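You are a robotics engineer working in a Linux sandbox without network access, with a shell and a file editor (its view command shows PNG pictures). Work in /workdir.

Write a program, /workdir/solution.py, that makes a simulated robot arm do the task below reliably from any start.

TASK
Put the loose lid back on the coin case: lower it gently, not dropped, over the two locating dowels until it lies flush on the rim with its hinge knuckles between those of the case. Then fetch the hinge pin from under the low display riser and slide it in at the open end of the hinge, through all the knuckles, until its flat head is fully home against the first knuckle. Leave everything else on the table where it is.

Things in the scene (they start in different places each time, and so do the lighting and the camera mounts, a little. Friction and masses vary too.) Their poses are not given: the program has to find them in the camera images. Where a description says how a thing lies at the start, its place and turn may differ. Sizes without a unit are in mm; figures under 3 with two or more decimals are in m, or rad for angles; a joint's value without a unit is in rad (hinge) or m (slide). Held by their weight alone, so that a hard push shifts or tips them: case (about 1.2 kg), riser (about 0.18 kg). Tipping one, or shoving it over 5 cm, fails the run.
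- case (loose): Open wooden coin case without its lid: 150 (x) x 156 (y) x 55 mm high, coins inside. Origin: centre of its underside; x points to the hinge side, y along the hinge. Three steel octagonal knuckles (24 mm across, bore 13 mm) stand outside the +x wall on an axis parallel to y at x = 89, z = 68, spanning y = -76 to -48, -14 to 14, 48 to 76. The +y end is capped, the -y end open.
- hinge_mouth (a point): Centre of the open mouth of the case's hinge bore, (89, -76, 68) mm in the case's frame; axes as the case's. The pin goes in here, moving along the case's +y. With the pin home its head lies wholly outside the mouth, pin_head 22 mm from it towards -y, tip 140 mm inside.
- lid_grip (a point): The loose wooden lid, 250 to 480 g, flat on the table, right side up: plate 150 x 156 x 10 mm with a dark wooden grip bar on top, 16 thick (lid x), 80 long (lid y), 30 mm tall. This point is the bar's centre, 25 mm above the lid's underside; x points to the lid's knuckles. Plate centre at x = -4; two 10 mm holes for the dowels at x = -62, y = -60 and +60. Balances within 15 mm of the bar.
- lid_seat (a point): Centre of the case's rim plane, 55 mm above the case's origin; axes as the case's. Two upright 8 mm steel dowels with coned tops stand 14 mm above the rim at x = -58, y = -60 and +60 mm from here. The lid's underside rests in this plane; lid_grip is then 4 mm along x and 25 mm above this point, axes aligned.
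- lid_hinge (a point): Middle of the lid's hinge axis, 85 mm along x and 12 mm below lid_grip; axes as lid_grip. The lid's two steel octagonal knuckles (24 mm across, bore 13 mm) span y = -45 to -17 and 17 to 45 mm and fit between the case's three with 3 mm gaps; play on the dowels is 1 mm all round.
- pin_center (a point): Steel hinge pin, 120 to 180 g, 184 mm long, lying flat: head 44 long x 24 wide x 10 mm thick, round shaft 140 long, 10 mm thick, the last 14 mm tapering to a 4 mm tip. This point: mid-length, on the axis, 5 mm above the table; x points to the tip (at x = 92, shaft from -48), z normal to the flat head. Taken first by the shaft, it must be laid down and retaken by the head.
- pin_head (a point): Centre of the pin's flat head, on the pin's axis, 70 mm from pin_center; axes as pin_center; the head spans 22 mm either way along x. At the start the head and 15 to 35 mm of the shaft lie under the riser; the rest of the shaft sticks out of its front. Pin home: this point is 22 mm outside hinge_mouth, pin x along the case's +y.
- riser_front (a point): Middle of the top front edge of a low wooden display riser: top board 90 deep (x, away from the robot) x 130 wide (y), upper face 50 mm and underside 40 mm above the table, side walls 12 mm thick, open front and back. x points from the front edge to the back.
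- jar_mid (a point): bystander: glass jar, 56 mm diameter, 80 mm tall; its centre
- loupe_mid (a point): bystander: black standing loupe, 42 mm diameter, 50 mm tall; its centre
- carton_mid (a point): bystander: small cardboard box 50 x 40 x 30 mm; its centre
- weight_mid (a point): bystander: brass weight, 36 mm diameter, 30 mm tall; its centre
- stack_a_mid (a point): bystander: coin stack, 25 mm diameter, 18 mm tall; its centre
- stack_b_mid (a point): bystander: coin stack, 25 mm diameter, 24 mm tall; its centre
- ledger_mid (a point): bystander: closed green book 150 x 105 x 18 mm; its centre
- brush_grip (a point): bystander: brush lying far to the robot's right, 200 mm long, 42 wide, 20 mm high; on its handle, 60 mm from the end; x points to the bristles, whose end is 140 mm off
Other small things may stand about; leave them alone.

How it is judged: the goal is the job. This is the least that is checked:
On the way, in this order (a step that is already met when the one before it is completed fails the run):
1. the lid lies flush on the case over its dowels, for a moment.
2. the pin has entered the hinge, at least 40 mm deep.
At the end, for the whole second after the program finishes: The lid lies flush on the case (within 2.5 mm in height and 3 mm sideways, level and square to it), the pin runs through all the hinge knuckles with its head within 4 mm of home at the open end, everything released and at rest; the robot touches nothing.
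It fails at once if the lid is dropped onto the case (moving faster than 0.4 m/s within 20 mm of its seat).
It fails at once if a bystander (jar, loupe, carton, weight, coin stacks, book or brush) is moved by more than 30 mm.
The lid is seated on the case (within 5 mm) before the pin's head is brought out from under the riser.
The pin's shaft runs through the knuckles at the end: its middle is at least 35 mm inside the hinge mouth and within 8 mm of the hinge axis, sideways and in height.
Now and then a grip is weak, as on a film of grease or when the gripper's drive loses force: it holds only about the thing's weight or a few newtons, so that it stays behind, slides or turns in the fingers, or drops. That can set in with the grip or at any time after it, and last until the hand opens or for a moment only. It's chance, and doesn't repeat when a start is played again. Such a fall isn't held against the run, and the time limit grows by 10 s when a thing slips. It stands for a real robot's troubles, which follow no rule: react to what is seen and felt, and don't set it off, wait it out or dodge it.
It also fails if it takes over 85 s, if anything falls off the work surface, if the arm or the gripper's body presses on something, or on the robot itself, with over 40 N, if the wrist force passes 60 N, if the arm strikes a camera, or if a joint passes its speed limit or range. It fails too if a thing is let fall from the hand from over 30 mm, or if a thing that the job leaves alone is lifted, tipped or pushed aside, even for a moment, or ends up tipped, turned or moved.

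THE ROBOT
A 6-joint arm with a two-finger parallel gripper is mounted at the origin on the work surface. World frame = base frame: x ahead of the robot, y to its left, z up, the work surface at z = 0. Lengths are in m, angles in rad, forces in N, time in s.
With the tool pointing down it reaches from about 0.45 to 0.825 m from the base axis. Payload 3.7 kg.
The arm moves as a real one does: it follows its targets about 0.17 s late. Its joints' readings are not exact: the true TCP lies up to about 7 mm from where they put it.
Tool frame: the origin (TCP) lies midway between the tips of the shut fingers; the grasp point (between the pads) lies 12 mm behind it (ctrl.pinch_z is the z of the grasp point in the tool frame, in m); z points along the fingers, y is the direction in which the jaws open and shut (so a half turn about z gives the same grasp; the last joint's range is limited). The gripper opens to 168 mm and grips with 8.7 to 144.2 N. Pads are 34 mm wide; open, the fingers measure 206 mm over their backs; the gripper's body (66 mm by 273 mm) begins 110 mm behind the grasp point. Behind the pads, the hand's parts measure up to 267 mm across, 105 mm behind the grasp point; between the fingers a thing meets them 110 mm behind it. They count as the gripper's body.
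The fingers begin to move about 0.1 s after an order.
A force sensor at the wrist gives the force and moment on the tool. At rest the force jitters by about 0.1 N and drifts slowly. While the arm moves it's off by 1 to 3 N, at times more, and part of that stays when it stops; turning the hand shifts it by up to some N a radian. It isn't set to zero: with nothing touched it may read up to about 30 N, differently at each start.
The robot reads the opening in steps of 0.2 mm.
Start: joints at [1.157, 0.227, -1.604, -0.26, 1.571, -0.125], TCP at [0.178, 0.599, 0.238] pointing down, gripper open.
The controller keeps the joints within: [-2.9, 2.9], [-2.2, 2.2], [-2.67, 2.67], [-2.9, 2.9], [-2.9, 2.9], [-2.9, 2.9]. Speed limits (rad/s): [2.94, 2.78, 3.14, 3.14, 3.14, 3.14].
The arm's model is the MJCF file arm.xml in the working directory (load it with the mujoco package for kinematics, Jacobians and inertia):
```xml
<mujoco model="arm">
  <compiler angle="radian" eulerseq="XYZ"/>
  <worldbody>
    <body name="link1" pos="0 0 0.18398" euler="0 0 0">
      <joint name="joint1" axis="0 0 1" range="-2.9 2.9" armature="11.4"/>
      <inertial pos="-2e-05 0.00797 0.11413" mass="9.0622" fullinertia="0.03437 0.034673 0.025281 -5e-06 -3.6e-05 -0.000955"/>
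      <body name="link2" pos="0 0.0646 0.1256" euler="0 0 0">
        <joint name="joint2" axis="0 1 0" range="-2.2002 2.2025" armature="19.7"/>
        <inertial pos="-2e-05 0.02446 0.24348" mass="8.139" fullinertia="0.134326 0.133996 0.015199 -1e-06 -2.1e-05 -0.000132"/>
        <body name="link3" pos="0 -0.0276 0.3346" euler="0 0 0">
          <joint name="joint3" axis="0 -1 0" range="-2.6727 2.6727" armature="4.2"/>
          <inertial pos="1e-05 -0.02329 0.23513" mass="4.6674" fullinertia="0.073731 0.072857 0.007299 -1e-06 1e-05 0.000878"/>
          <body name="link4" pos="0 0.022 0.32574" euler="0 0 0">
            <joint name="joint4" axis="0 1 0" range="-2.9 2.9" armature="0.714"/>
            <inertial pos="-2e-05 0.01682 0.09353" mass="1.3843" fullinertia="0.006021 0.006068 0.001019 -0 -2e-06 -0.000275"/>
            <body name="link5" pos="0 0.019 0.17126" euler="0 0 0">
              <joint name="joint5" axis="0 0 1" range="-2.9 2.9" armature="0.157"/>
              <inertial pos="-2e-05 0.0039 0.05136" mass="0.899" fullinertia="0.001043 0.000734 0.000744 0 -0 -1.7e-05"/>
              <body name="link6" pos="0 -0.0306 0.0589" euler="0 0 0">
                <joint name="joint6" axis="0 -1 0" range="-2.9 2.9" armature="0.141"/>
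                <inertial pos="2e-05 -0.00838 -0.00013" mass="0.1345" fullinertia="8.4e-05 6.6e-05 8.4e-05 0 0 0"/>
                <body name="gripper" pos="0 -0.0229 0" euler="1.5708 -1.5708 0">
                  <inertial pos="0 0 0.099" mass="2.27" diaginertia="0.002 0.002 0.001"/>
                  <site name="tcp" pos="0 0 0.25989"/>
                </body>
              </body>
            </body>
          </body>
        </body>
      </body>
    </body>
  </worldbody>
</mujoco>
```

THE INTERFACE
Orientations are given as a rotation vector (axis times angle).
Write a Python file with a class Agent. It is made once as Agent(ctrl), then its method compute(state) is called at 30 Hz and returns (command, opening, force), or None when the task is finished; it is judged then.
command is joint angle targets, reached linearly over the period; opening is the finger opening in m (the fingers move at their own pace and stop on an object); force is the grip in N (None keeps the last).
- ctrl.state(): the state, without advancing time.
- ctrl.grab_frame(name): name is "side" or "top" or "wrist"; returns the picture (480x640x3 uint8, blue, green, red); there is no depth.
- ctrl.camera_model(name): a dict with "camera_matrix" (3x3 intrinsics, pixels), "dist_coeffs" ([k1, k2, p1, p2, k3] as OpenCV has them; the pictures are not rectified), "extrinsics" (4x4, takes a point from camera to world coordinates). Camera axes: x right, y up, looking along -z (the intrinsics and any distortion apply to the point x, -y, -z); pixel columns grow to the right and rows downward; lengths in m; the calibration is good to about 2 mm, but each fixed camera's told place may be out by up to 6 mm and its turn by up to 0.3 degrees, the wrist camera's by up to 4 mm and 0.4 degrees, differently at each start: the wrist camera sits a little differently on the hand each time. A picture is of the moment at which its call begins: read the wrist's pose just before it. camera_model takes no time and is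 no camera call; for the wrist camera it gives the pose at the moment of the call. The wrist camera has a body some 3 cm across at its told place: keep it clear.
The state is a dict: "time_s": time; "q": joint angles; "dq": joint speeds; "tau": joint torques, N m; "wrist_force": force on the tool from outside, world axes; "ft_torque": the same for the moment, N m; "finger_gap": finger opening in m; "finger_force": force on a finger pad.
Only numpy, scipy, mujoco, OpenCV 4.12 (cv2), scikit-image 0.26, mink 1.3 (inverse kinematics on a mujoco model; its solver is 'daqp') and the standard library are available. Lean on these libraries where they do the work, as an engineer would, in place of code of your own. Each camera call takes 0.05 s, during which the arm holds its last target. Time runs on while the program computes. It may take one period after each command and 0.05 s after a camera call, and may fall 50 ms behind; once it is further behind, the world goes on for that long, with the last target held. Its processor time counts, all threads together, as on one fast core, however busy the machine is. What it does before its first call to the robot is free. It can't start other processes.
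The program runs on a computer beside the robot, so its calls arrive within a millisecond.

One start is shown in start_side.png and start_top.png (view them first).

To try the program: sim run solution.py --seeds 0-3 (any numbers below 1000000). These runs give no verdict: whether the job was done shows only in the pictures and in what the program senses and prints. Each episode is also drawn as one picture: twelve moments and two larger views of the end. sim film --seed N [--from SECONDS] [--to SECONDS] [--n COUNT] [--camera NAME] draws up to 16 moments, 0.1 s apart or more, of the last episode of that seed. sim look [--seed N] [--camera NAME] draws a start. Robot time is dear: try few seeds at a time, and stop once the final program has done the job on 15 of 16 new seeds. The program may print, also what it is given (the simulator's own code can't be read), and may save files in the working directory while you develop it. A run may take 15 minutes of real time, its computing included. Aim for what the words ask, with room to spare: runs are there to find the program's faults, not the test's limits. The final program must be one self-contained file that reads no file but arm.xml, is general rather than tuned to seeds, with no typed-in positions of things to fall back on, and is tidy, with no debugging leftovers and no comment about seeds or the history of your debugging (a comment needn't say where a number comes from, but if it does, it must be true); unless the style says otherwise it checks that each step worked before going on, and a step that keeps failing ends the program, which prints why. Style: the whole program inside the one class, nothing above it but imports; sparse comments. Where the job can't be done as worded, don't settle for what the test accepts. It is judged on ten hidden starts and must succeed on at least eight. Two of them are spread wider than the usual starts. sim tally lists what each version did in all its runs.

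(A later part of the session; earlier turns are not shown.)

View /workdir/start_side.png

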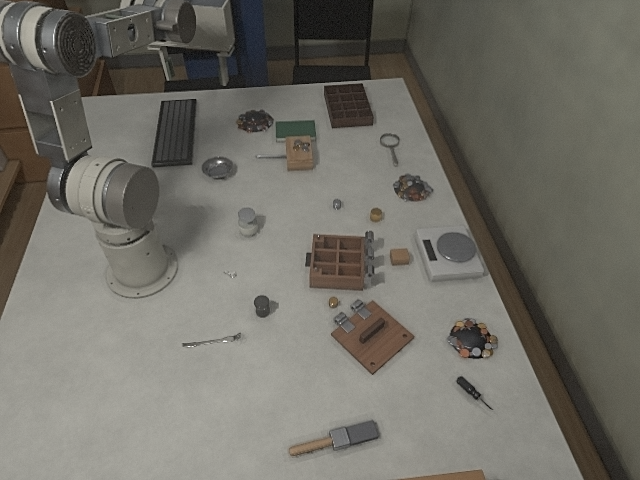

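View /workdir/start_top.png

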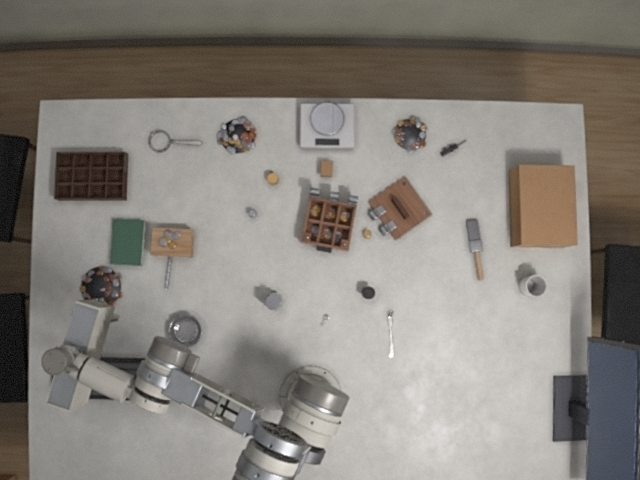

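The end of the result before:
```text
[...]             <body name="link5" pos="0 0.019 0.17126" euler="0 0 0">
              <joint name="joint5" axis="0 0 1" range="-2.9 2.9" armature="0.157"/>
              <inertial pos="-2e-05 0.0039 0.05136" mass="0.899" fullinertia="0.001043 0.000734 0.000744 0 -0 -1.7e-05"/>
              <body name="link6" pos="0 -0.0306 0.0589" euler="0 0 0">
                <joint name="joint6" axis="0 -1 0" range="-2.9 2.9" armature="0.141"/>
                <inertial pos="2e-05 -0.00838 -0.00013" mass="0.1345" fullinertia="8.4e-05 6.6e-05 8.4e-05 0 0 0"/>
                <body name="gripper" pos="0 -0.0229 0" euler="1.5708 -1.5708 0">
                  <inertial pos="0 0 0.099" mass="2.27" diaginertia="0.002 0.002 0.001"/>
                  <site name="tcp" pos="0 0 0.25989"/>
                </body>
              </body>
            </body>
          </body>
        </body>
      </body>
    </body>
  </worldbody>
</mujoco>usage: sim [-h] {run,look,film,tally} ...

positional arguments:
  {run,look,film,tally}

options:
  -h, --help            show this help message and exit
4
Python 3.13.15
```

```bash
cd /workdir; for c in run look film tally; do sim $c --help; done; ls pics; for s in 0 1 2 3 4 5; do sim look --seed $s --camera top; done; sim look --seed 0 --camera wrist
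```

```text
usage: sim run [-h] [--seeds SEEDS] [--film] program

positional arguments:
  program

options:
  -h, --help     show this help message and exit
  --seeds SEEDS
  --film
usage: sim look [-h] [--seed SEED] [--camera CAMERA]

options:
  -h, --help       show this help message and exit
  --seed SEED
  --camera CAMERA
usage: sim film [-h] [--seed SEED] [--from START] [--to STOP] [--n N]
                [--camera CAMERA]

options:
  -h, --help       show this help message and exit
  --seed SEED
  --from START
  --to STOP
  --n N
  --camera CAMERA
usage: sim tally [-h] [program]

positional arguments:
  program

options:
  -h, --help  show this help message and exit
picture: /workdir/pics/look_1.png
picture: /workdir/pics/look_2.png
picture: /workdir/pics/look_3.png
picture: /workdir/pics/look_4.png
picture: /workdir/pics/look_5.png
picture: /workdir/pics/look_6.png
picture: /workdir/pics/look_7.png
```

```bash
cd /workdir; python -c "
import cv2,numpy as np
ims=[cv2.imread(f'pics/look_{i}.png') for i in range(1,7)]
print(ims[0].shape)
cv2.imwrite('m.png',np.vstack([np.hstack(ims[0:2]),np.hstack(ims[2:4]),np.hstack(ims[4:6])]))"
```

View /workdir/m.png

View /workdir/pics/look_7.png

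```text
(480, 640, 3)
```

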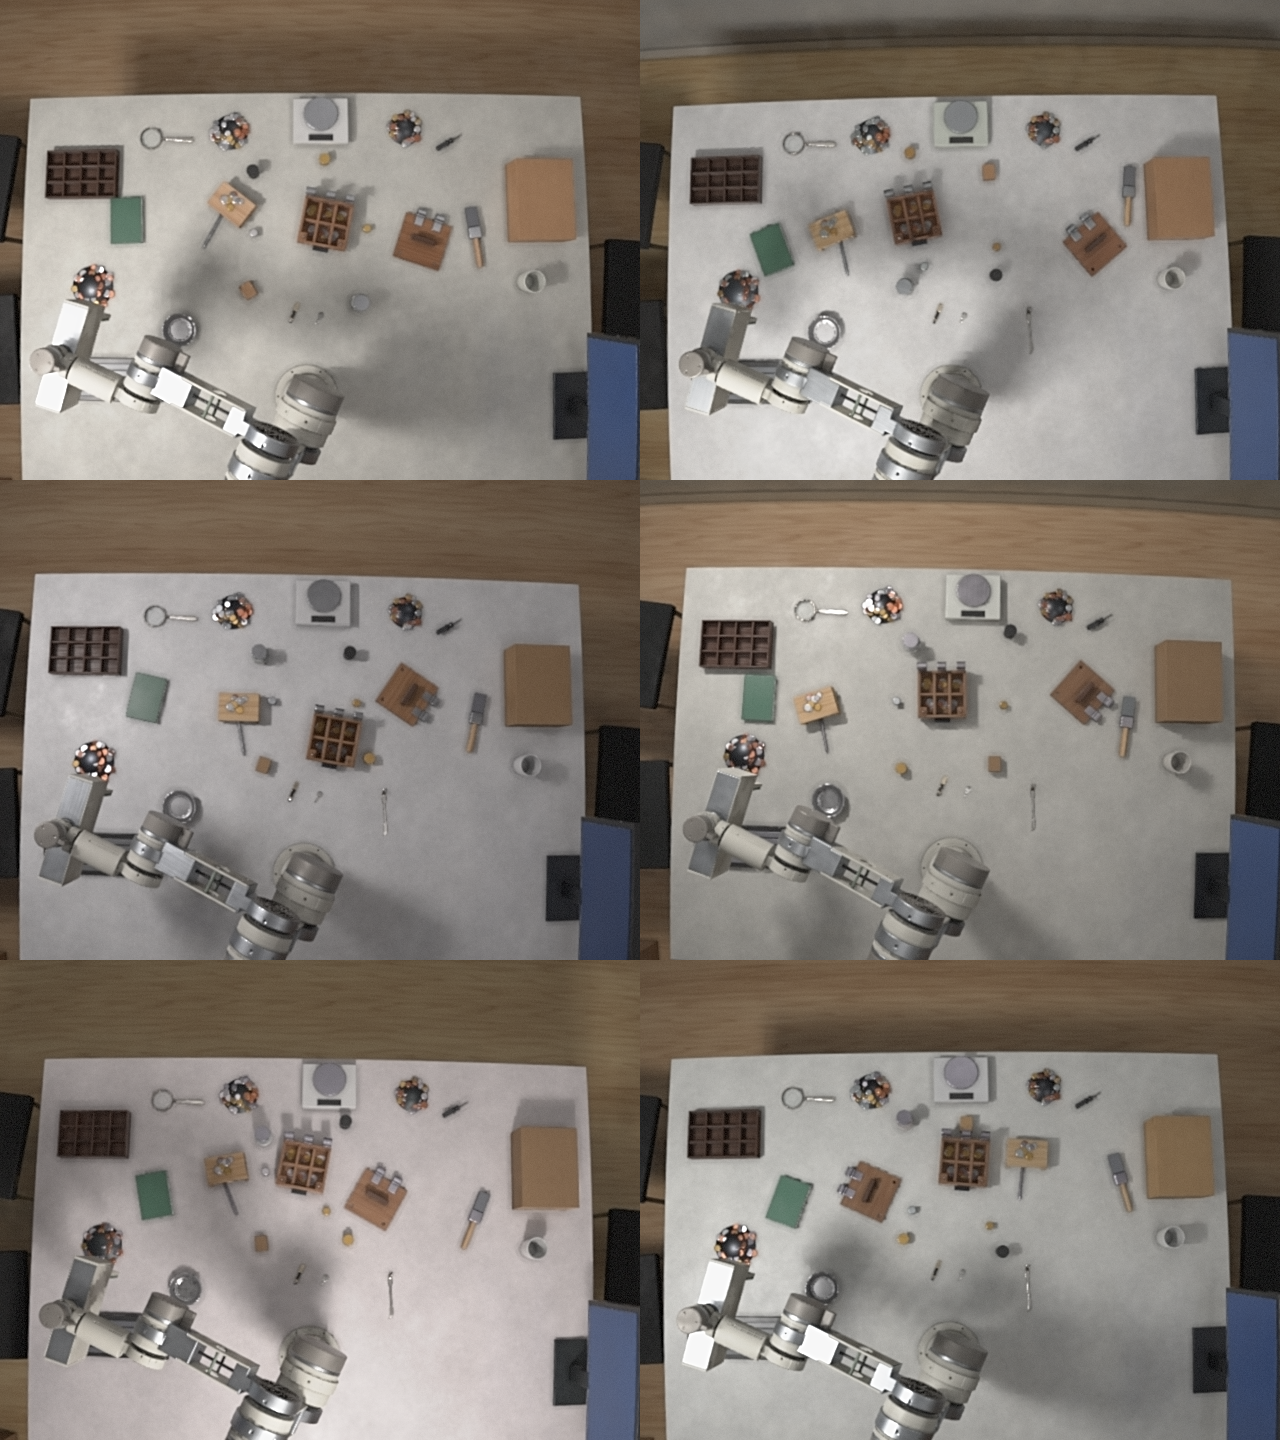

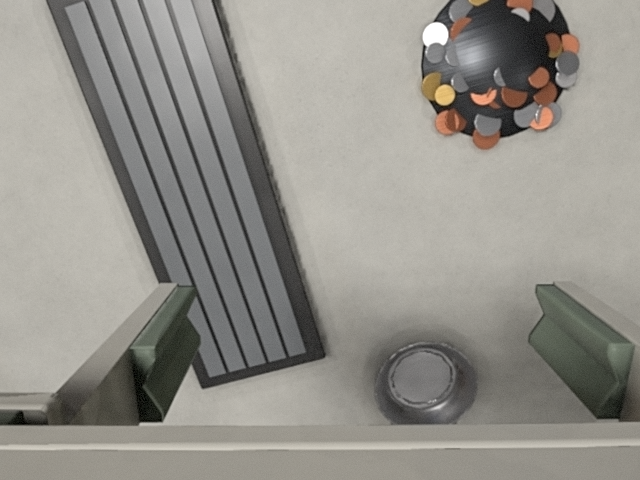

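```bash
cd /workdir; for s in $(seq 6 29); do sim look --seed $s --camera top >/dev/null; done; python -c "
import cv2,numpy as np
ims=[cv2.imread(f'pics/look_{i}.png')[70:370,70:550] for i in range(8,32)]
for k in range(2):
  cv2.imwrite(f'm{k}.png',np.vstack([np.hstack(ims[k*12+3*r:k*12+3*r+3]) for r in range(4)]))"
mkdir -p d; cat > probe0.py <<'E'
import numpy as np, cv2, pickle, mujoco
np.set_printoptions(precision=4,suppress=True)
class Agent:
    def __init__(s,ctrl):
        s.c=ctrl
        print([a for a in dir(ctrl) if not a.startswith('_')], ctrl.pinch_z)
        st=ctrl.state(); print(st)
        m=mujoco.MjModel.from_xml_path('arm.xml'); d=mujoco.MjData(m); d.qpos[:]=st['q']; mujoco.mj_kinematics(m,d)
        T=np.eye(4);T[:3,:3]=d.site_xmat[0].reshape(3,3);T[:3,3]=d.site_xpos[0]; print(T)
        for n in ['top','side','wrist']:
            print(n,ctrl.camera_model(n))
        print(np.linalg.inv(T)@ctrl.camera_model('wrist')['extrinsics'])
    def compute(s,st): return None
E
sim run probe0.py --seeds 0
```

View /workdir/m0.png

View /workdir/m1.png

```text
seed 0: ran (1.3 s)
  peaks (forces smoothed over 0.04 s; joint_speed as a share of its limit): {'wrist_N': 0.06, 'joint_speed': 0.0}
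  printed:
    ['Unreachable', 'camera_model', 'grab_frame', 'pinch_z', 'state'] -0.0115
    {'time_s': 0.0, 'q': array([ 1.1569,  0.2272, -1.6042, -0.2595,  1.5708, -0.1251]), 'dq': array([ 0.0008, -0.0002, -0.0015, -0.001 , -0.0011, -0.0001]), 'tau': array([  0.0115, -44.7253,  37.0925,  -8.8213,   0.0063,   0.0055]), 'wrist_force': array([  8.5744,  16.5751, -27.7694]), 'ft_torque': array([ 0.416 , -0.5203, -0.1813]), 'finger_force': 0.0, 'finger_gap': 0.168103}
    [[ 0.2848  0.9586 -0.0005  0.1779]
     [ 0.9586 -0.2848 -0.001   0.5989]
     [-0.0011 -0.0001 -1.      0.238 ]
     [ 0.      0.      0.      1.    ]]
    top {'camera_matrix': array([[611.3169,   0.    , 307.8868],
           [  0.    , 611.3169, 235.6551],
           [  0.    ,   0.    ,   1.    ]]), 'dist_coeffs': array([-0.1456,  0.    ,  0.    ,  0.    ,  0.    ]), 'extrinsics': array([[-0.0073,  0.9962, -0.0865,  0.3465],
           [-1.    , -0.0073,  0.0012, -0.0033],
           [ 0.0005,  0.0866,  0.9962,  1.9769],
           [ 0.    ,  0.    ,  0.    ,  1.    ]])}
    side {'camera_matrix': array([[486.4138,   0.    , 311.4851],
           [  0.    , 486.4138, 243.1328],
           [  0.    ,   0.    ,   1.    ]]), 'dist_coeffs': array([0.0332, 0.    , 0.    , 0.    , 0.    ]), 'extrinsics': array([[ 0.9949,  0.0721, -0.0707,  0.4141],
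           [-0.1009,  0.745 , -0.6594, -0.9215],
           [ 0.0051,  0.6631,  0.7485,  1.1105],
           [ 0.    ,  0.    ,  0.    ,  1.    ]])}
    wrist {'camera_matrix': array([[473.51  ,   0.    , 318.8718],
           [  0.    , 473.51  , 246.7518],
           [  0.    ,   0.    ,   1.    ]]), 'dist_coeffs': array([-0.0216,  0.    ,  0.    ,  0.    ,  0.    ]), 'extrinsics': array([[ 0.9587,  0.2725,  0.0811,  0.1846],
           [-0.2843,  0.9185,  0.275 ,  0.6993],
           [ 0.0005, -0.2867,  0.958 ,  0.4572],
           [ 0.    ,  0.    ,  0.    ,  1.    ]])}
    [[ 0.0005  0.9583  0.2856  0.0978]
     [ 1.     -0.0003 -0.0007 -0.0222]
     [-0.0006  0.2856 -0.9583 -0.2193]
     [ 0.      0.      0.      1.    ]]
1 run
```

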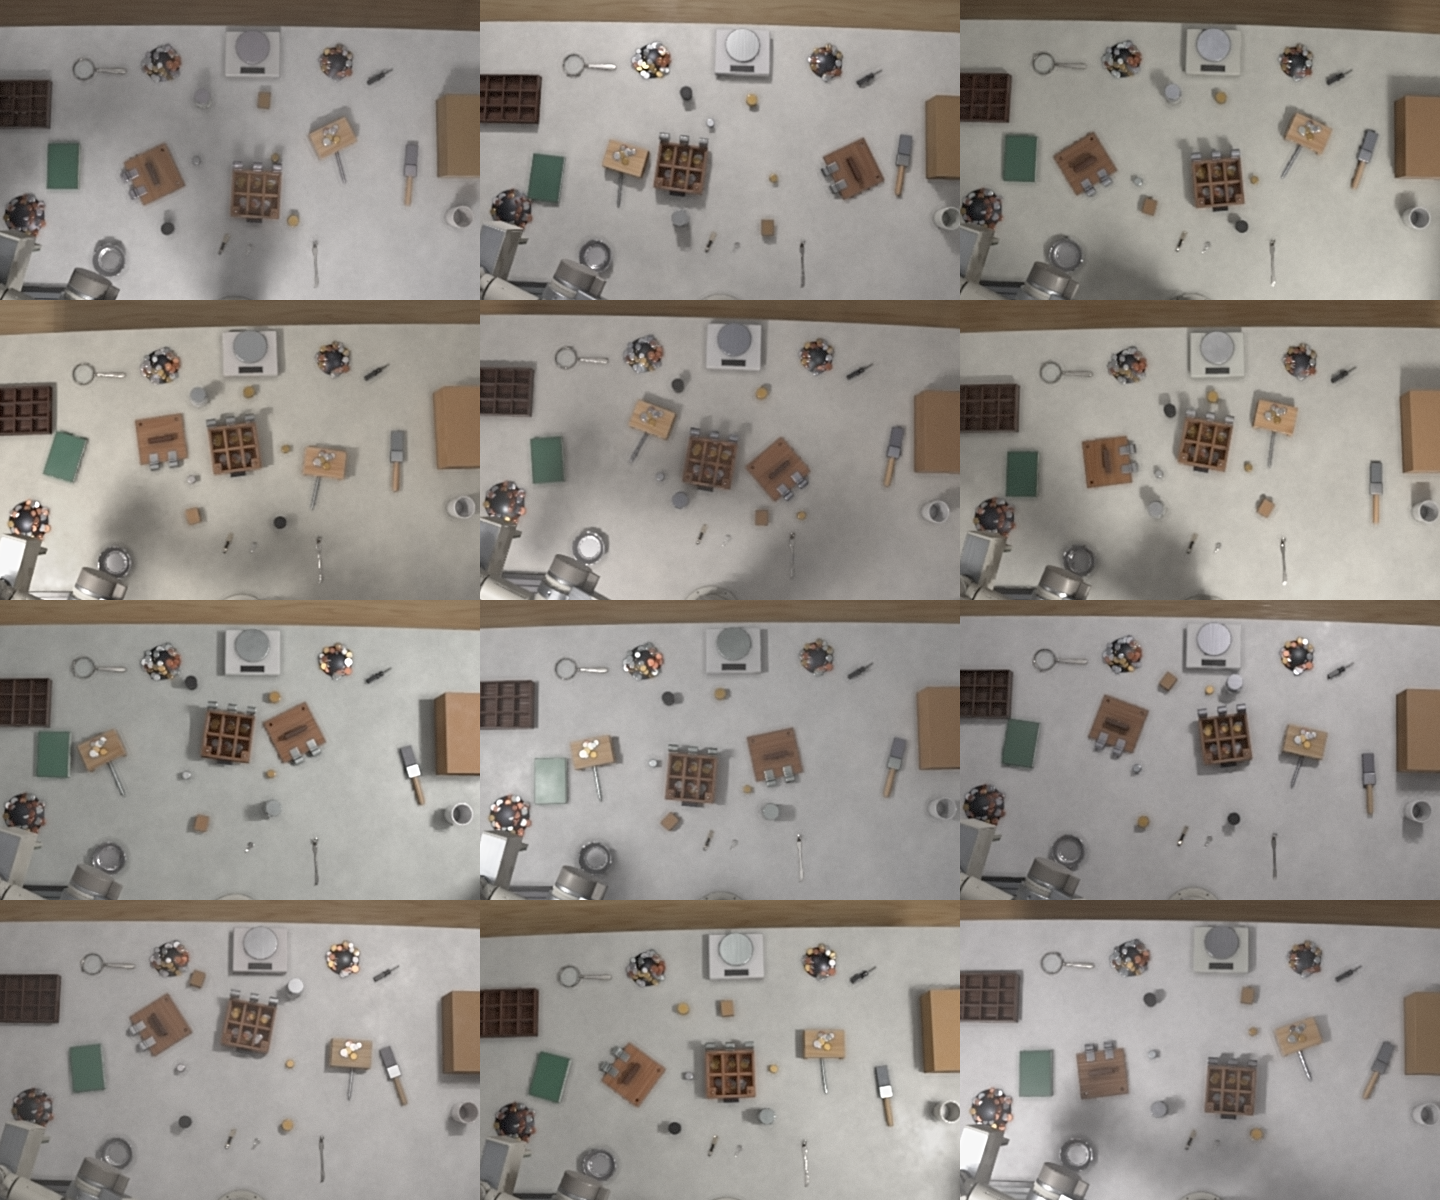

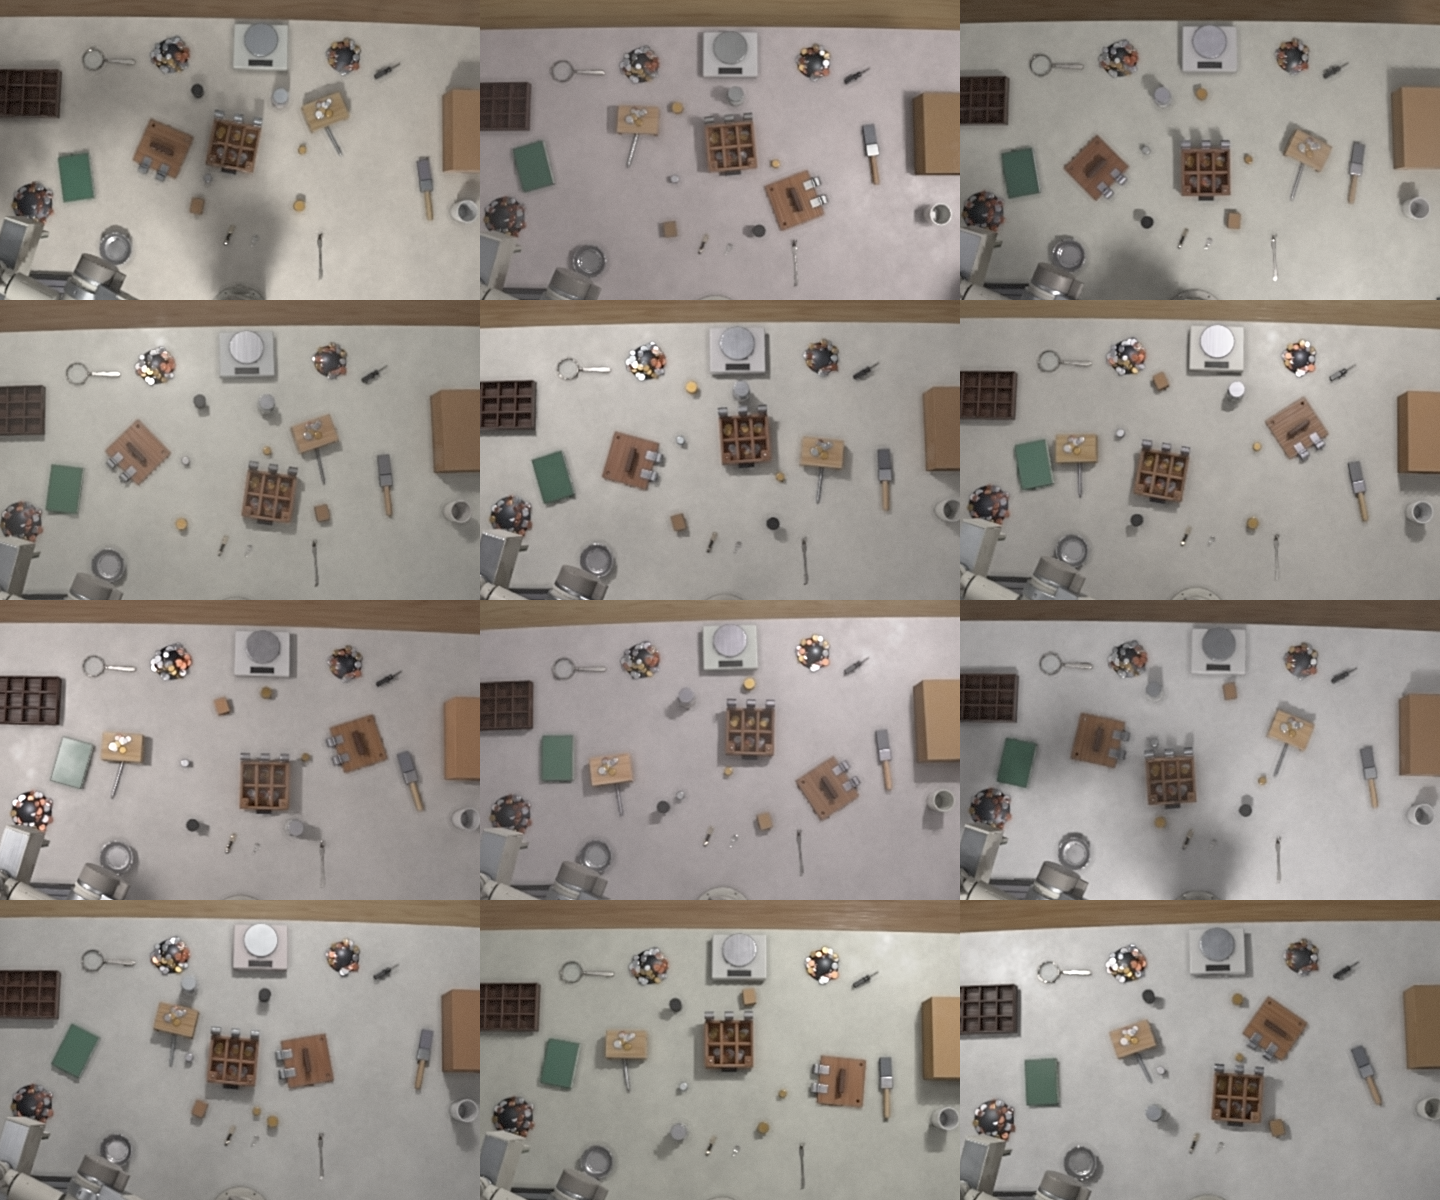

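```bash
cd /workdir; cat > probe1.py <<'E'
import numpy as np, cv2, pickle, mujoco
from scipy.spatial.transform import Rotation as Ro
np.set_printoptions(precision=4,suppress=True,linewidth=200)
class Agent:
    def __init__(s,ctrl):
        s.c=ctrl; s.m=mujoco.MjModel.from_xml_path('arm.xml'); s.d=mujoco.MjData(s.m)
        s.q=ctrl.state()['q'].copy(); s.g=s.run(); s.op=0.168; s.shots=[]; s.log=[]
    def fk(s,q):
        s.d.qpos[:]=q; mujoco.mj_kinematics(s.m,s.d); mujoco.mj_comPos(s.m,s.d)
        T=np.eye(4);T[:3,:3]=s.d.site_xmat[0].reshape(3,3);T[:3,3]=s.d.site_xpos[0]; return T
    def ik(s,p,yaw,q):
        R=Ro.from_euler('xz',[np.pi,yaw]).as_matrix(); q=q.copy()
        for i in range(30):
            T=s.fk(q); e=np.r_[p-T[:3,3],Ro.from_matrix(R@T[:3,:3].T).as_rotvec()]
            if np.abs(e).max()<1e-6: break
            J=np.zeros((6,6)); mujoco.mj_jacSite(s.m,s.d,J[:3],J[3:],0); dq=np.linalg.solve(J,e); q+=dq/max(1,np.abs(dq).max()/.3)
        return q
    def go(s,p,yaw,T,hold=15):
        q0=s.q.copy(); q1=s.ik(np.array(p),yaw,q0); n=int(T*30)
        for i in range(n):
            u=(i+1)/n; u=u**3*(10-15*u+6*u*u); s.q=q0+(q1-q0)*u; yield
        for i in range(hold): yield
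    def shot(s,n,name):
        st=s.c.state(); cm=s.c.camera_model(n); im=s.c.grab_frame(n); s.shots.append(dict(name=name,im=im,cm=cm,T=s.fk(st['q']),st=st)); cv2.imwrite(f'd/p1_{name}.png',im)
    def px(s,u,v,z):
        cm=s.c.camera_model('top'); x=cv2.undistortPoints(np.array([[[u,v]]],float),cm['camera_matrix'],cm['dist_coeffs'])[0,0]
        E=cm['extrinsics']; r=E[:3,:3]@[x[0],-x[1],-1]; return E[:3,3]+r*(z-E[2,3])/r[2]
    def run(s):
        s.shot('top','top'); s.shot('side','side'); s.shot('wrist','w0')
        case=s.px(326,224,.055); lid=s.px(423,240,.01); pin=s.px(212,234,.005); print(case,lid,pin)
        s.op=0.05
        yield from s.go([pin[0],pin[1],.15],-0.5,2.0); s.shot('wrist','pin1')
        yield from s.go([pin[0],pin[1],.08],-0.5,1.0); s.shot('wrist','pin2')
        yield from s.go([case[0],case[1]-.04,.2],1.45,2.0); s.shot('wrist','case1')
        yield from s.go([case[0],case[1]-.04,.13],1.45,1.0); s.shot('wrist','case2'); s.shot('side','side2')
        yield from s.go([case[0]+.08,case[1]-.2,.13],1.45,1.0); s.shot('wrist','case3')
        yield from s.go([lid[0],lid[1]+.04,.13],-1.8,3.5); s.shot('wrist','lid1')
        s.op=0.0
        yield from s.go([lid[0],lid[1],.07],-1.8,1.0); s.shot('wrist','lid2')
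        yield from s.go([lid[0],lid[1],.10],-1.8,2.0)
        pickle.dump((s.shots,s.log),open('d/p1.pkl','wb'))
    def compute(s,st):
        s.log.append((st,s.q.copy()))
        try: next(s.g)
        except StopIteration: return None
        return s.q,s.op,20
E
sim run probe1.py --seeds 0; python -c "
import cv2,numpy as np
ims=[cv2.imread(f'd/p1_{n}.png') for n in 'pin1 pin2 case1 case2 case3 lid1 lid2 side2'.split()]
cv2.imwrite('m.png',np.vstack([np.hstack(ims[i:i+2]) for i in range(0,8,2)]))"
```

View /workdir/m.png

```text
seed 0: ran (19.35 s)
  peaks (forces smoothed over 0.04 s; joint_speed as a share of its limit): {'wrist_N': 2.38, 'joint_speed': 0.78}
  printed:
    [ 0.5501 -0.0631  0.055 ] [ 0.5005 -0.379   0.01  ] [0.5255 0.306  0.005 ]
seed 0 drawn, picture: /workdir/pics/film_2_0.png
1 run
```

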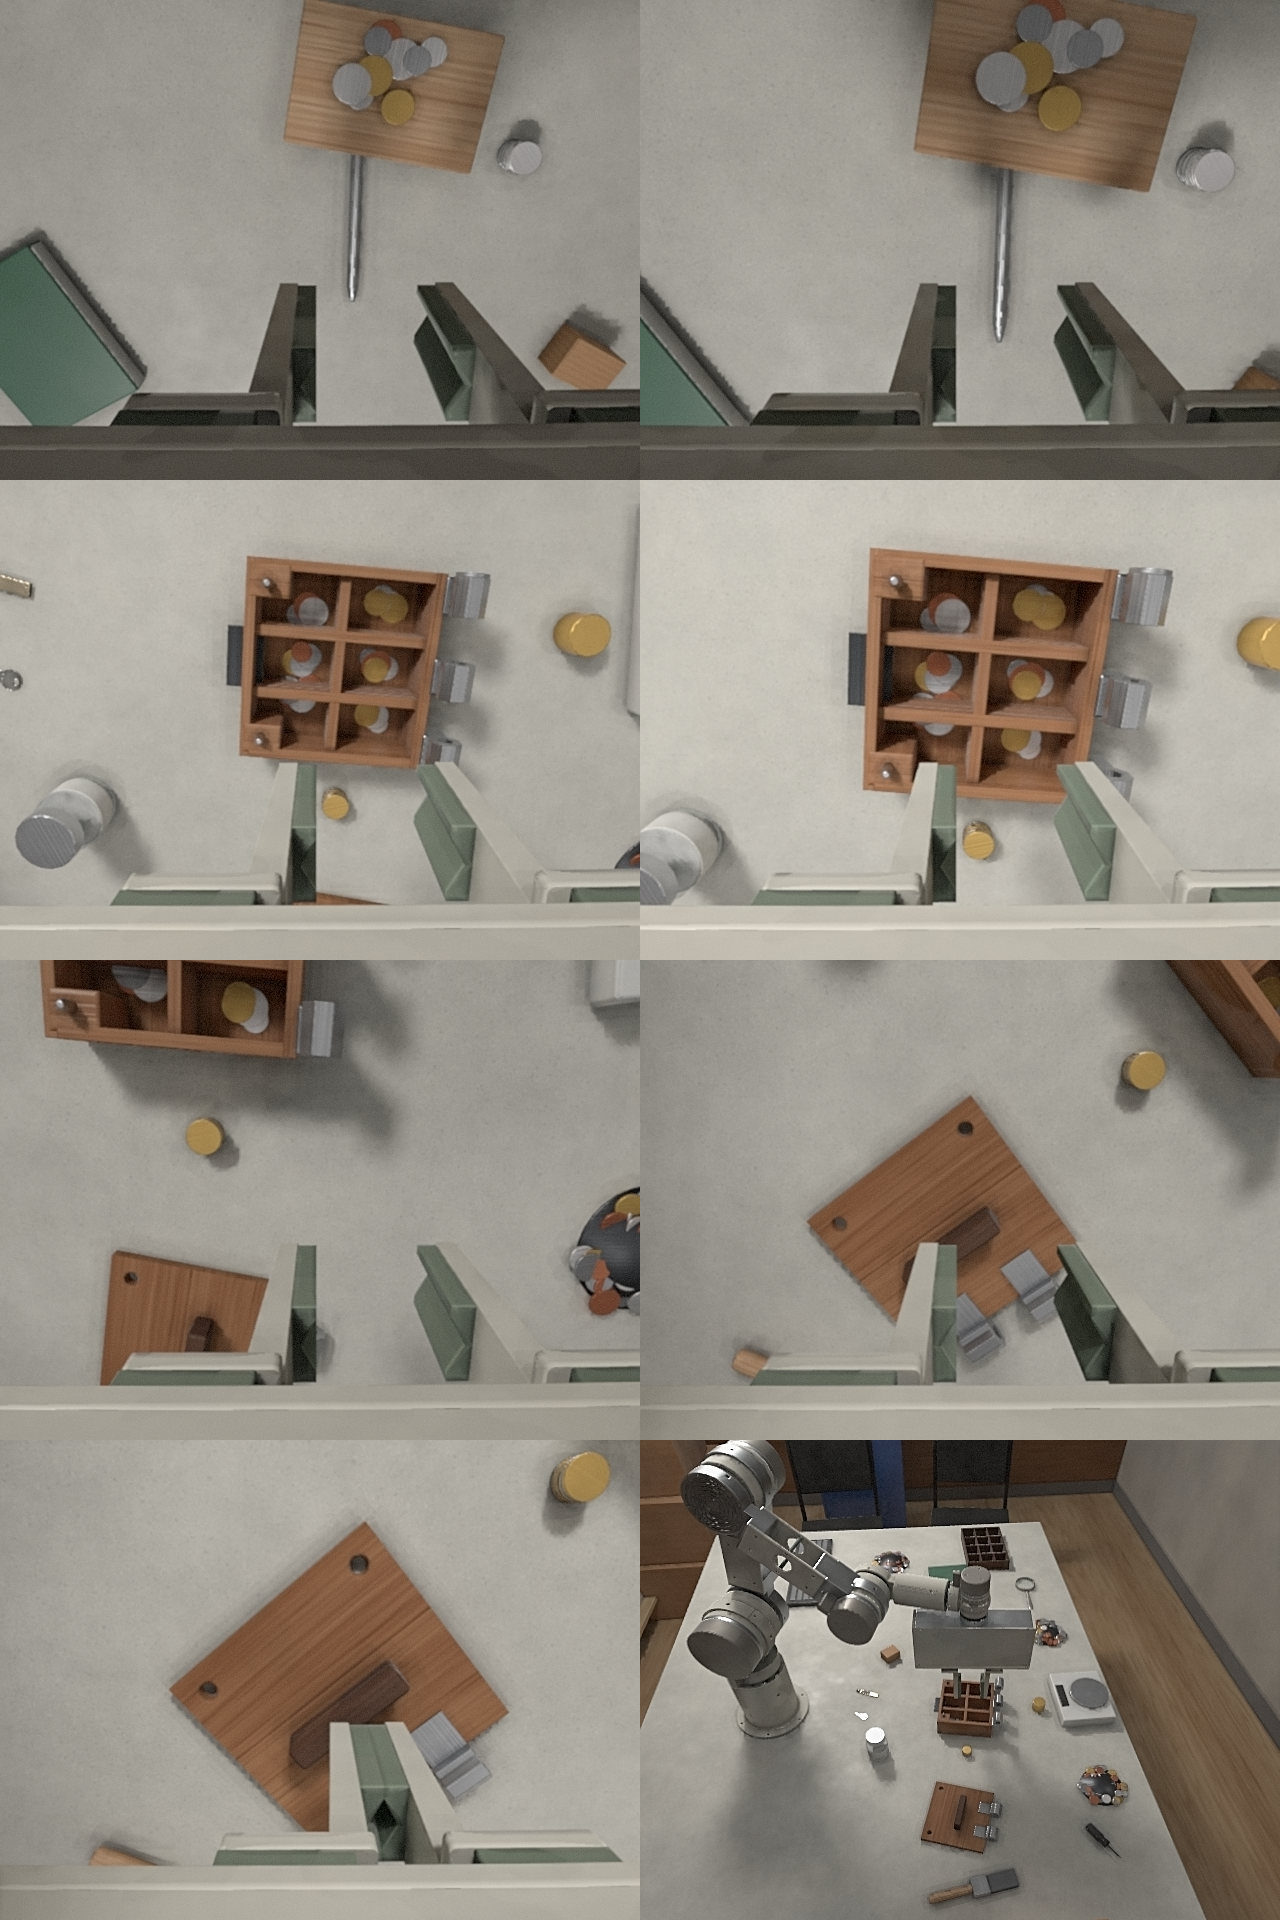

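```bash
cd /workdir; python -c "
import cv2,numpy as np,pickle
def z(n,x,y,w=320,h=240,k=2): return cv2.resize(cv2.imread(f'd/p1_{n}.png')[y:y+h,x:x+w],None,fx=k,fy=k,interpolation=cv2.INTER_CUBIC)
a=[z('case2',220,50),z('lid2',250,200),z('pin2',290,160,256,192,2.5),z('case2',280,240),z('top',190,160,160,120,4),z('top',330,160,160,120,4)]
cv2.imwrite('m.png',np.vstack([np.hstack(a[i:i+2]) for i in range(0,6,2)]))
sh,log=pickle.load(open('d/p1.pkl','rb'))
np.set_printoptions(precision=3,suppress=True,linewidth=200)
for st,q in log[::6]: print('%.2f'%st['time_s'],(st['q']-q)*1e3,st['wrist_force'],st['ft_torque'],'%.4f %.1f'%(st['finger_gap'],st['finger_force']))
"; python -c "import matplotlib"
```

View /workdir/m.png

```text
0.00 [0. 0. 0. 0. 0. 0.] [  8.574  16.575 -27.769] [ 0.416 -0.52  -0.181] 0.1681 0.0
0.35 [ 6.408 -0.481  1.928  2.4    0.011 -8.575] [  8.291  17.133 -27.565] [ 0.431 -0.486 -0.177] 0.1585 0.0
0.55 [ 31.794  -2.765  10.643  11.385   0.029 -40.185] [  6.909  17.476 -28.32 ] [ 0.472 -0.358 -0.178] 0.1280 0.0
0.75 [ 64.129  -4.899  19.2    23.363   0.029 -84.084] [  5.12   16.311 -26.632] [ 0.461 -0.328 -0.182] 0.0969 0.0
0.95 [  93.32    -7.028   27.92    34.156    0.027 -123.684] [  6.639  16.347 -28.659] [ 0.458 -0.342 -0.163] 0.0656 0.0
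1.15 [ 109.446   -8.142   32.879   40.477    0.014 -146.806] [  9.47   17.655 -27.72 ] [ 0.406 -0.372 -0.135] 0.0504 0.0
1.35 [ 108.294   -7.979   32.854   40.635   -0.002 -147.384] [  8.509  18.524 -30.367] [ 0.327 -0.371 -0.102] 0.0500 0.0
1.55 [  90.191   -6.589   27.823   34.587   -0.016 -125.233] [  9.649  17.223 -27.593] [ 0.25  -0.341 -0.048] 0.0500 0.0
1.75 [ 59.778  -4.321  19.089  23.883  -0.024 -86.054] [  9.715  16.299 -28.67 ] [ 0.181 -0.258 -0.007] 0.0500 0.0
1.95 [ 26.041  -1.833   9.236  11.678  -0.028 -41.41 ] [ 11.104  14.922 -28.712] [ 0.186 -0.211  0.024] 0.0500 0.0
2.15 [ 3.871 -0.258  2.099  2.609 -0.015 -8.908] [  8.934  15.741 -28.604] [ 0.245 -0.141  0.039] 0.0500 0.0
2.35 [ 1.503 -0.158  0.424  0.295  0.    -0.866] [  8.535  16.016 -27.731] [ 0.347 -0.072  0.055] 0.0500 0.0
2.55 [ 1.288 -0.16   0.144  0.051  0.004 -0.067] [  8.529  16.087 -28.142] [ 0.355 -0.089  0.052] 0.0500 0.0
2.80 [ 0.284 -1.134  0.722  1.816  0.003  0.   ] [  8.951  16.046 -28.073] [ 0.342 -0.091  0.042] 0.0500 0.0
3.00 [  0.077 -17.597  10.36   26.161   0.006   0.002] [  8.547  15.23  -26.855] [ 0.334 -0.079  0.052] 0.0500 0.0
3.20 [  0.036 -35.141  20.874  54.408   0.007   0.001] [  8.453  15.491 -27.052] [ 0.343 -0.086  0.05 ] 0.0500 0.0
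3.40 [ -0.017 -32.789  20.204  54.65    0.004   0.   ] [  8.269  15.553 -27.443] [ 0.36  -0.098  0.042] 0.0500 0.0
3.60 [ -0.039 -12.797   8.756  25.941   0.006   0.002] [  8.197  15.943 -29.827] [ 0.332 -0.089  0.038] 0.0500 0.0
3.80 [-0.036 -0.967  1.069  3.459  0.002  0.002] [  8.829  15.788 -28.208] [ 0.339 -0.089  0.05 ] 0.0500 0.0
4.00 [-0.035 -0.903  0.425  0.24   0.005 -0.001] [  8.392  16.118 -27.904] [ 0.334 -0.083  0.051] 0.0500 0.0
4.20 [-0.038 -0.888  0.123  0.002  0.003 -0.   ] [  8.67   16.096 -27.579] [ 0.34  -0.073  0.037] 0.0500 0.0
4.45 [ 5.883  2.573 -0.007 -2.936  0.007 22.001] [  8.668  16.452 -28.137] [ 0.375 -0.079  0.039] 0.0500 0.0
4.65 [ 29.973  15.648  -0.121 -14.32    0.026 105.088] [  8.743  17.1   -28.755] [ 0.462 -0.037  0.029] 0.0500 0.0
4.85 [ 62.284  30.659  -0.346 -29.167   0.035 220.747] [  8.612  16.416 -29.002] [ 0.486 -0.077  0.012] 0.0500 0.0
5.05 [ 90.234  43.754  -0.676 -42.426   0.03  324.209] [  8.657  16.805 -28.91 ] [ 0.447 -0.181 -0.026] 0.0500 0.0
5.25 [105.592  50.921  -1.065 -50.199   0.016 384.591] [  9.347  13.848 -26.93 ] [ 0.351 -0.331 -0.077] 0.0500 0.0
5.45 [104.521  50.342  -1.452 -50.438  -0.005 386.104] [  8.624  16.259 -27.188] [ 0.301 -0.442 -0.119] 0.0500 0.0
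5.65 [ 87.313  42.159  -1.79  -43.06   -0.014 328.269] [  7.968  15.733 -26.419] [ 0.254 -0.481 -0.148] 0.0500 0.0
5.85 [ 58.366  28.463  -2.025 -29.965  -0.022 225.958] [  8.785  14.717 -27.907] [ 0.267 -0.478 -0.163] 0.0500 0.0
6.05 [ 26.218  13.307  -2.141 -15.031  -0.025 109.361] [  8.104  15.453 -27.204] [ 0.307 -0.454 -0.174] 0.0500 0.0
6.25 [ 3.565  2.698 -2.159 -4.091 -0.019 24.   ] [  7.446  15.7   -27.577] [ 0.383 -0.472 -0.175] 0.0500 0.0
6.45 [ 0.277  0.909 -0.965 -0.756  0.003  2.546] [  8.393  16.884 -27.846] [ 0.489 -0.508 -0.173] 0.0500 0.0
6.65 [ 0.278  0.537 -0.346 -0.209  0.001  0.307] [  8.424  16.762 -28.006] [ 0.49  -0.502 -0.165] 0.0500 0.0
6.90 [ 0.282 -0.874  0.913  1.907  0.003  0.042] [  8.089  16.763 -27.618] [ 0.5   -0.491 -0.186] 0.0500 0.0
7.10 [  0.282 -16.575  16.947  29.576   0.001   0.018] [  8.424  17.172 -26.07 ] [ 0.501 -0.5   -0.178] 0.0500 0.0
7.30 [  0.281 -30.999  31.271  60.005   0.003   0.002] [  8.327  16.324 -27.561] [ 0.479 -0.513 -0.174] 0.0500 0.0
7.50 [  0.275 -28.847  30.47   60.219  -0.001   0.004] [  8.392  16.919 -27.532] [ 0.495 -0.522 -0.173] 0.0500 0.0
7.70 [  0.28  -11.504  13.643  28.759   0.005   0.004] [  8.194  17.058 -29.364] [ 0.491 -0.504 -0.17 ] 0.0500 0.0
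7.90 [ 0.281 -0.862  1.773  3.982 -0.001  0.005] [  8.338  16.998 -27.997] [ 0.489 -0.515 -0.187] 0.0500 0.0
8.10 [ 0.066 -0.792  0.603  0.348 -0.001  0.004] [  8.683  16.981 -27.483] [ 0.483 -0.506 -0.181] 0.0500 0.0
8.30 [ 0.004 -0.788  0.19   0.05   0.004  0.009] [  8.622  16.678 -27.698] [ 0.49  -0.497 -0.174] 0.0500 0.0
8.60 [ 10.005 -17.515 -25.529  -7.716   0.016   9.531] [  7.638  17.218 -28.442] [ 0.578 -0.408 -0.182] 0.0500 0.0
8.80 [ 39.444 -68.556 -94.34  -27.889   0.034  37.17 ] [  7.995  18.964 -28.225] [ 0.734 -0.375 -0.174] 0.0500 0.0
9.00 [  53.477  -92.465 -129.308  -38.635    0.018   51.81 ] [  8.023  16.381 -26.362] [ 0.595 -0.499 -0.166] 0.0500 0.0
9.20 [ 36.015 -61.953 -91.037 -28.147  -0.017  37.246] [  9.504  14.386 -28.467] [ 0.344 -0.619 -0.177] 0.0500 0.0
9.40 [  5.997 -10.27  -21.764  -7.957  -0.031   9.612] [  8.057  14.19  -27.408] [ 0.225 -0.588 -0.179] 0.0500 0.0
9.60 [ 0.049 -0.563 -2.705 -1.185  0.007  0.943] [  8.897  16.476 -26.944] [ 0.504 -0.527 -0.17 ] 0.0500 0.0
9.80 [ 0.349 -1.191 -0.862 -0.221 -0.001  0.073] [  8.308  16.547 -28.019] [ 0.489 -0.501 -0.17 ] 0.0500 0.0
10.05 [ 0.411 -1.154 -0.169 -0.028  0.001  0.713] [  8.129  16.281 -27.859] [ 0.483 -0.488 -0.163] 0.0500 0.0
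10.25 [ 1.551  0.21   1.486  0.5   -0.003 14.147] [  7.893  16.433 -27.649] [ 0.485 -0.495 -0.176] 0.0500 0.0
10.45 [ 4.017  3.79   5.894  2.216  0.005 45.26 ] [  8.438  17.357 -28.194] [ 0.517 -0.536 -0.185] 0.0500 0.0
10.65 [ 6.303  6.901  9.001  3.709  0.007 88.118] [  9.016  16.233 -27.238] [ 0.533 -0.535 -0.175] 0.0500 0.0
10.85 [  9.501   9.77   13.507   5.114   0.004 135.84 ] [  7.984  16.172 -28.486] [ 0.568 -0.531 -0.185] 0.0500 0.0
11.05 [ 12.578  12.689  17.798   6.508   0.003 182.266] [  9.81   17.061 -27.733] [ 0.605 -0.544 -0.156] 0.0500 0.0
11.25 [ 15.201  15.161  21.519   7.715   0.002 222.534] [  8.367  17.246 -27.45 ] [ 0.663 -0.521 -0.129] 0.0500 0.0
11.45 [ 17.16   16.993  24.307   8.621   0.002 305.553] [  8.172  16.006 -29.007] [ 0.716 -0.51  -0.084] 0.0500 0.0
11.65 [ 18.137  17.734  25.544   8.743   0.003 606.103] [  8.575  16.446 -27.012] [ 0.708 -0.496 -0.107] 0.0500 0.0
11.85 [ 17.975  17.096  25.329   8.403   0.003 952.744] [  7.649  15.831 -27.334] [ 0.697 -0.5   -0.102] 0.0500 0.0
12.05 [  17.174   16.249   24.168    7.936   -0.002 1285.947] [  7.941  16.779 -28.694] [ 0.7   -0.482 -0.116] 0.0500 0.0
12.25 [  15.6     14.732   21.928    7.163    0.006 1588.815] [  8.003  17.446 -27.816] [ 0.698 -0.473 -0.119] 0.0500 0.0
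12.45 [  13.308   12.55    18.696    6.097    0.003 1846.947] [  7.124  16.662 -27.267] [ 0.698 -0.482 -0.116] 0.0500 0.0
12.65 [  10.486    9.876   14.72     4.798    0.004 2049.882] [  8.148  16.73  -27.6  ] [ 0.694 -0.479 -0.114] 0.0500 0.0
12.85 [   7.401    6.969   10.385    3.385    0.003 2192.477] [  7.556  16.457 -27.642] [ 0.68  -0.475 -0.122] 0.0500 0.0
13.05 [   4.409    4.142    6.168    2.004   -0.001 2276.365] [  8.198  16.232 -27.731] [ 0.68  -0.492 -0.115] 0.0500 0.0
13.25 [   1.932    1.81     2.662    0.861    0.001 2311.364] [  7.949  16.445 -27.913] [ 0.673 -0.479 -0.115] 0.0500 0.0
13.45 [   0.464    0.436    0.562    0.166    0.004 2316.915] [  7.468  16.792 -27.548] [ 0.687 -0.472 -0.13 ] 0.0500 0.0
13.65 [   0.168    0.163    0.105    0.01     0.008 2316.916] [  7.721  16.796 -27.9  ] [ 0.694 -0.49  -0.112] 0.0500 0.0
13.85 [   0.082    0.073    0.034    0.001    0.005 2316.913] [  7.81   16.627 -27.847] [ 0.687 -0.491 -0.124] 0.0500 0.0
14.10 [   0.421   -1.473   -0.21     1.265    0.004 2317.328] [  7.62   16.744 -27.536] [ 0.696 -0.478 -0.12 ] 0.0500 0.0
14.30 [   6.371  -24.8     -4.21    18.246    0.013 2324.736] [  8.083  17.299 -26.609] [ 0.732 -0.501 -0.115] 0.0255 0.0
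14.50 [  12.794  -47.015   -7.655   38.151    0.012 2340.889] [  8.333  17.816 -26.384] [ 0.745 -0.497 -0.12 ] 0.0014 0.0
14.70 [  11.878  -43.084   -7.151   38.189    0.002 2357.044] [  8.159  16.458 -28.405] [ 0.653 -0.513 -0.126] 0.0004 0.0
14.90 [   4.838  -17.632   -3.491   18.078   -0.002 2364.448] [  7.366  15.697 -29.064] [ 0.62  -0.502 -0.132] 0.0004 0.0
15.10 [   0.412   -1.716   -0.495    2.397   -0.    2364.861] [  7.902  16.789 -27.748] [ 0.657 -0.477 -0.128] 0.0004 0.0
15.30 [   0.346   -1.489    0.047    0.145    0.006 2364.864] [  8.019  16.406 -27.706] [ 0.676 -0.486 -0.127] 0.0004 0.0
15.50 [   0.343   -1.039    0.048   -0.004    0.003 2364.861] [  7.997  16.217 -27.705] [ 0.677 -0.483 -0.127] 0.0004 0.0
15.75 [   0.065    0.331   -0.169   -0.737    0.005 2364.861] [  8.42   16.382 -28.026] [ 0.671 -0.5   -0.122] 0.0004 0.0
15.95 [   0.007    3.304   -1.094   -4.664    0.004 2364.863] [  8.392  16.791 -27.747] [ 0.67  -0.521 -0.121] 0.0004 0.0
16.15 [  -0.002    6.127   -2.161   -7.515    0.003 2364.863] [  8.19   16.591 -28.398] [ 0.677 -0.491 -0.135] 0.0004 0.0
16.35 [  -0.002    7.413   -3.017  -10.501    0.004 2364.862] [  7.776  16.256 -27.784] [ 0.678 -0.482 -0.13 ] 0.0004 0.0
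16.55 [  -0.003    8.558   -3.586  -12.252    0.    2364.863] [  7.929  16.97  -28.09 ] [ 0.678 -0.508 -0.136] 0.0004 0.0
16.75 [  -0.003    8.465   -3.569  -12.233    0.007 2364.858] [  7.731  16.859 -27.912] [ 0.681 -0.506 -0.135] 0.0004 0.0
16.95 [  -0.004    7.112   -3.018  -10.367    0.003 2364.862] [  8.156  15.945 -28.145] [ 0.665 -0.503 -0.119] 0.0004 0.0
17.15 [  -0.002    4.842   -2.062   -7.109    0.002 2364.864] [  7.689  16.643 -27.592] [ 0.671 -0.498 -0.126] 0.0004 0.0
17.35 [  -0.008    2.303   -0.991   -3.413    0.005 2364.858] [  8.148  16.288 -28.242] [ 0.662 -0.504 -0.123] 0.0004 0.0
17.55 [  -0.001    0.526   -0.223   -0.72     0.005 2364.86 ] [  8.044  16.206 -28.445] [ 0.656 -0.5   -0.117] 0.0004 0.0
17.75 [  -0.003    0.203   -0.059   -0.049    0.005 2364.862] [  7.768  16.159 -28.525] [ 0.655 -0.503 -0.13 ] 0.0004 0.0
17.95 [  -0.003    0.107   -0.02    -0.001    0.006 2364.864] [  7.734  16.352 -28.384] [ 0.675 -0.485 -0.116] 0.0004 0.0
Traceback (most recent call last):
  File "<string>", line 1, in <module>
    import matplotlib
ModuleNotFoundError: No module named 'matplotlib'
```

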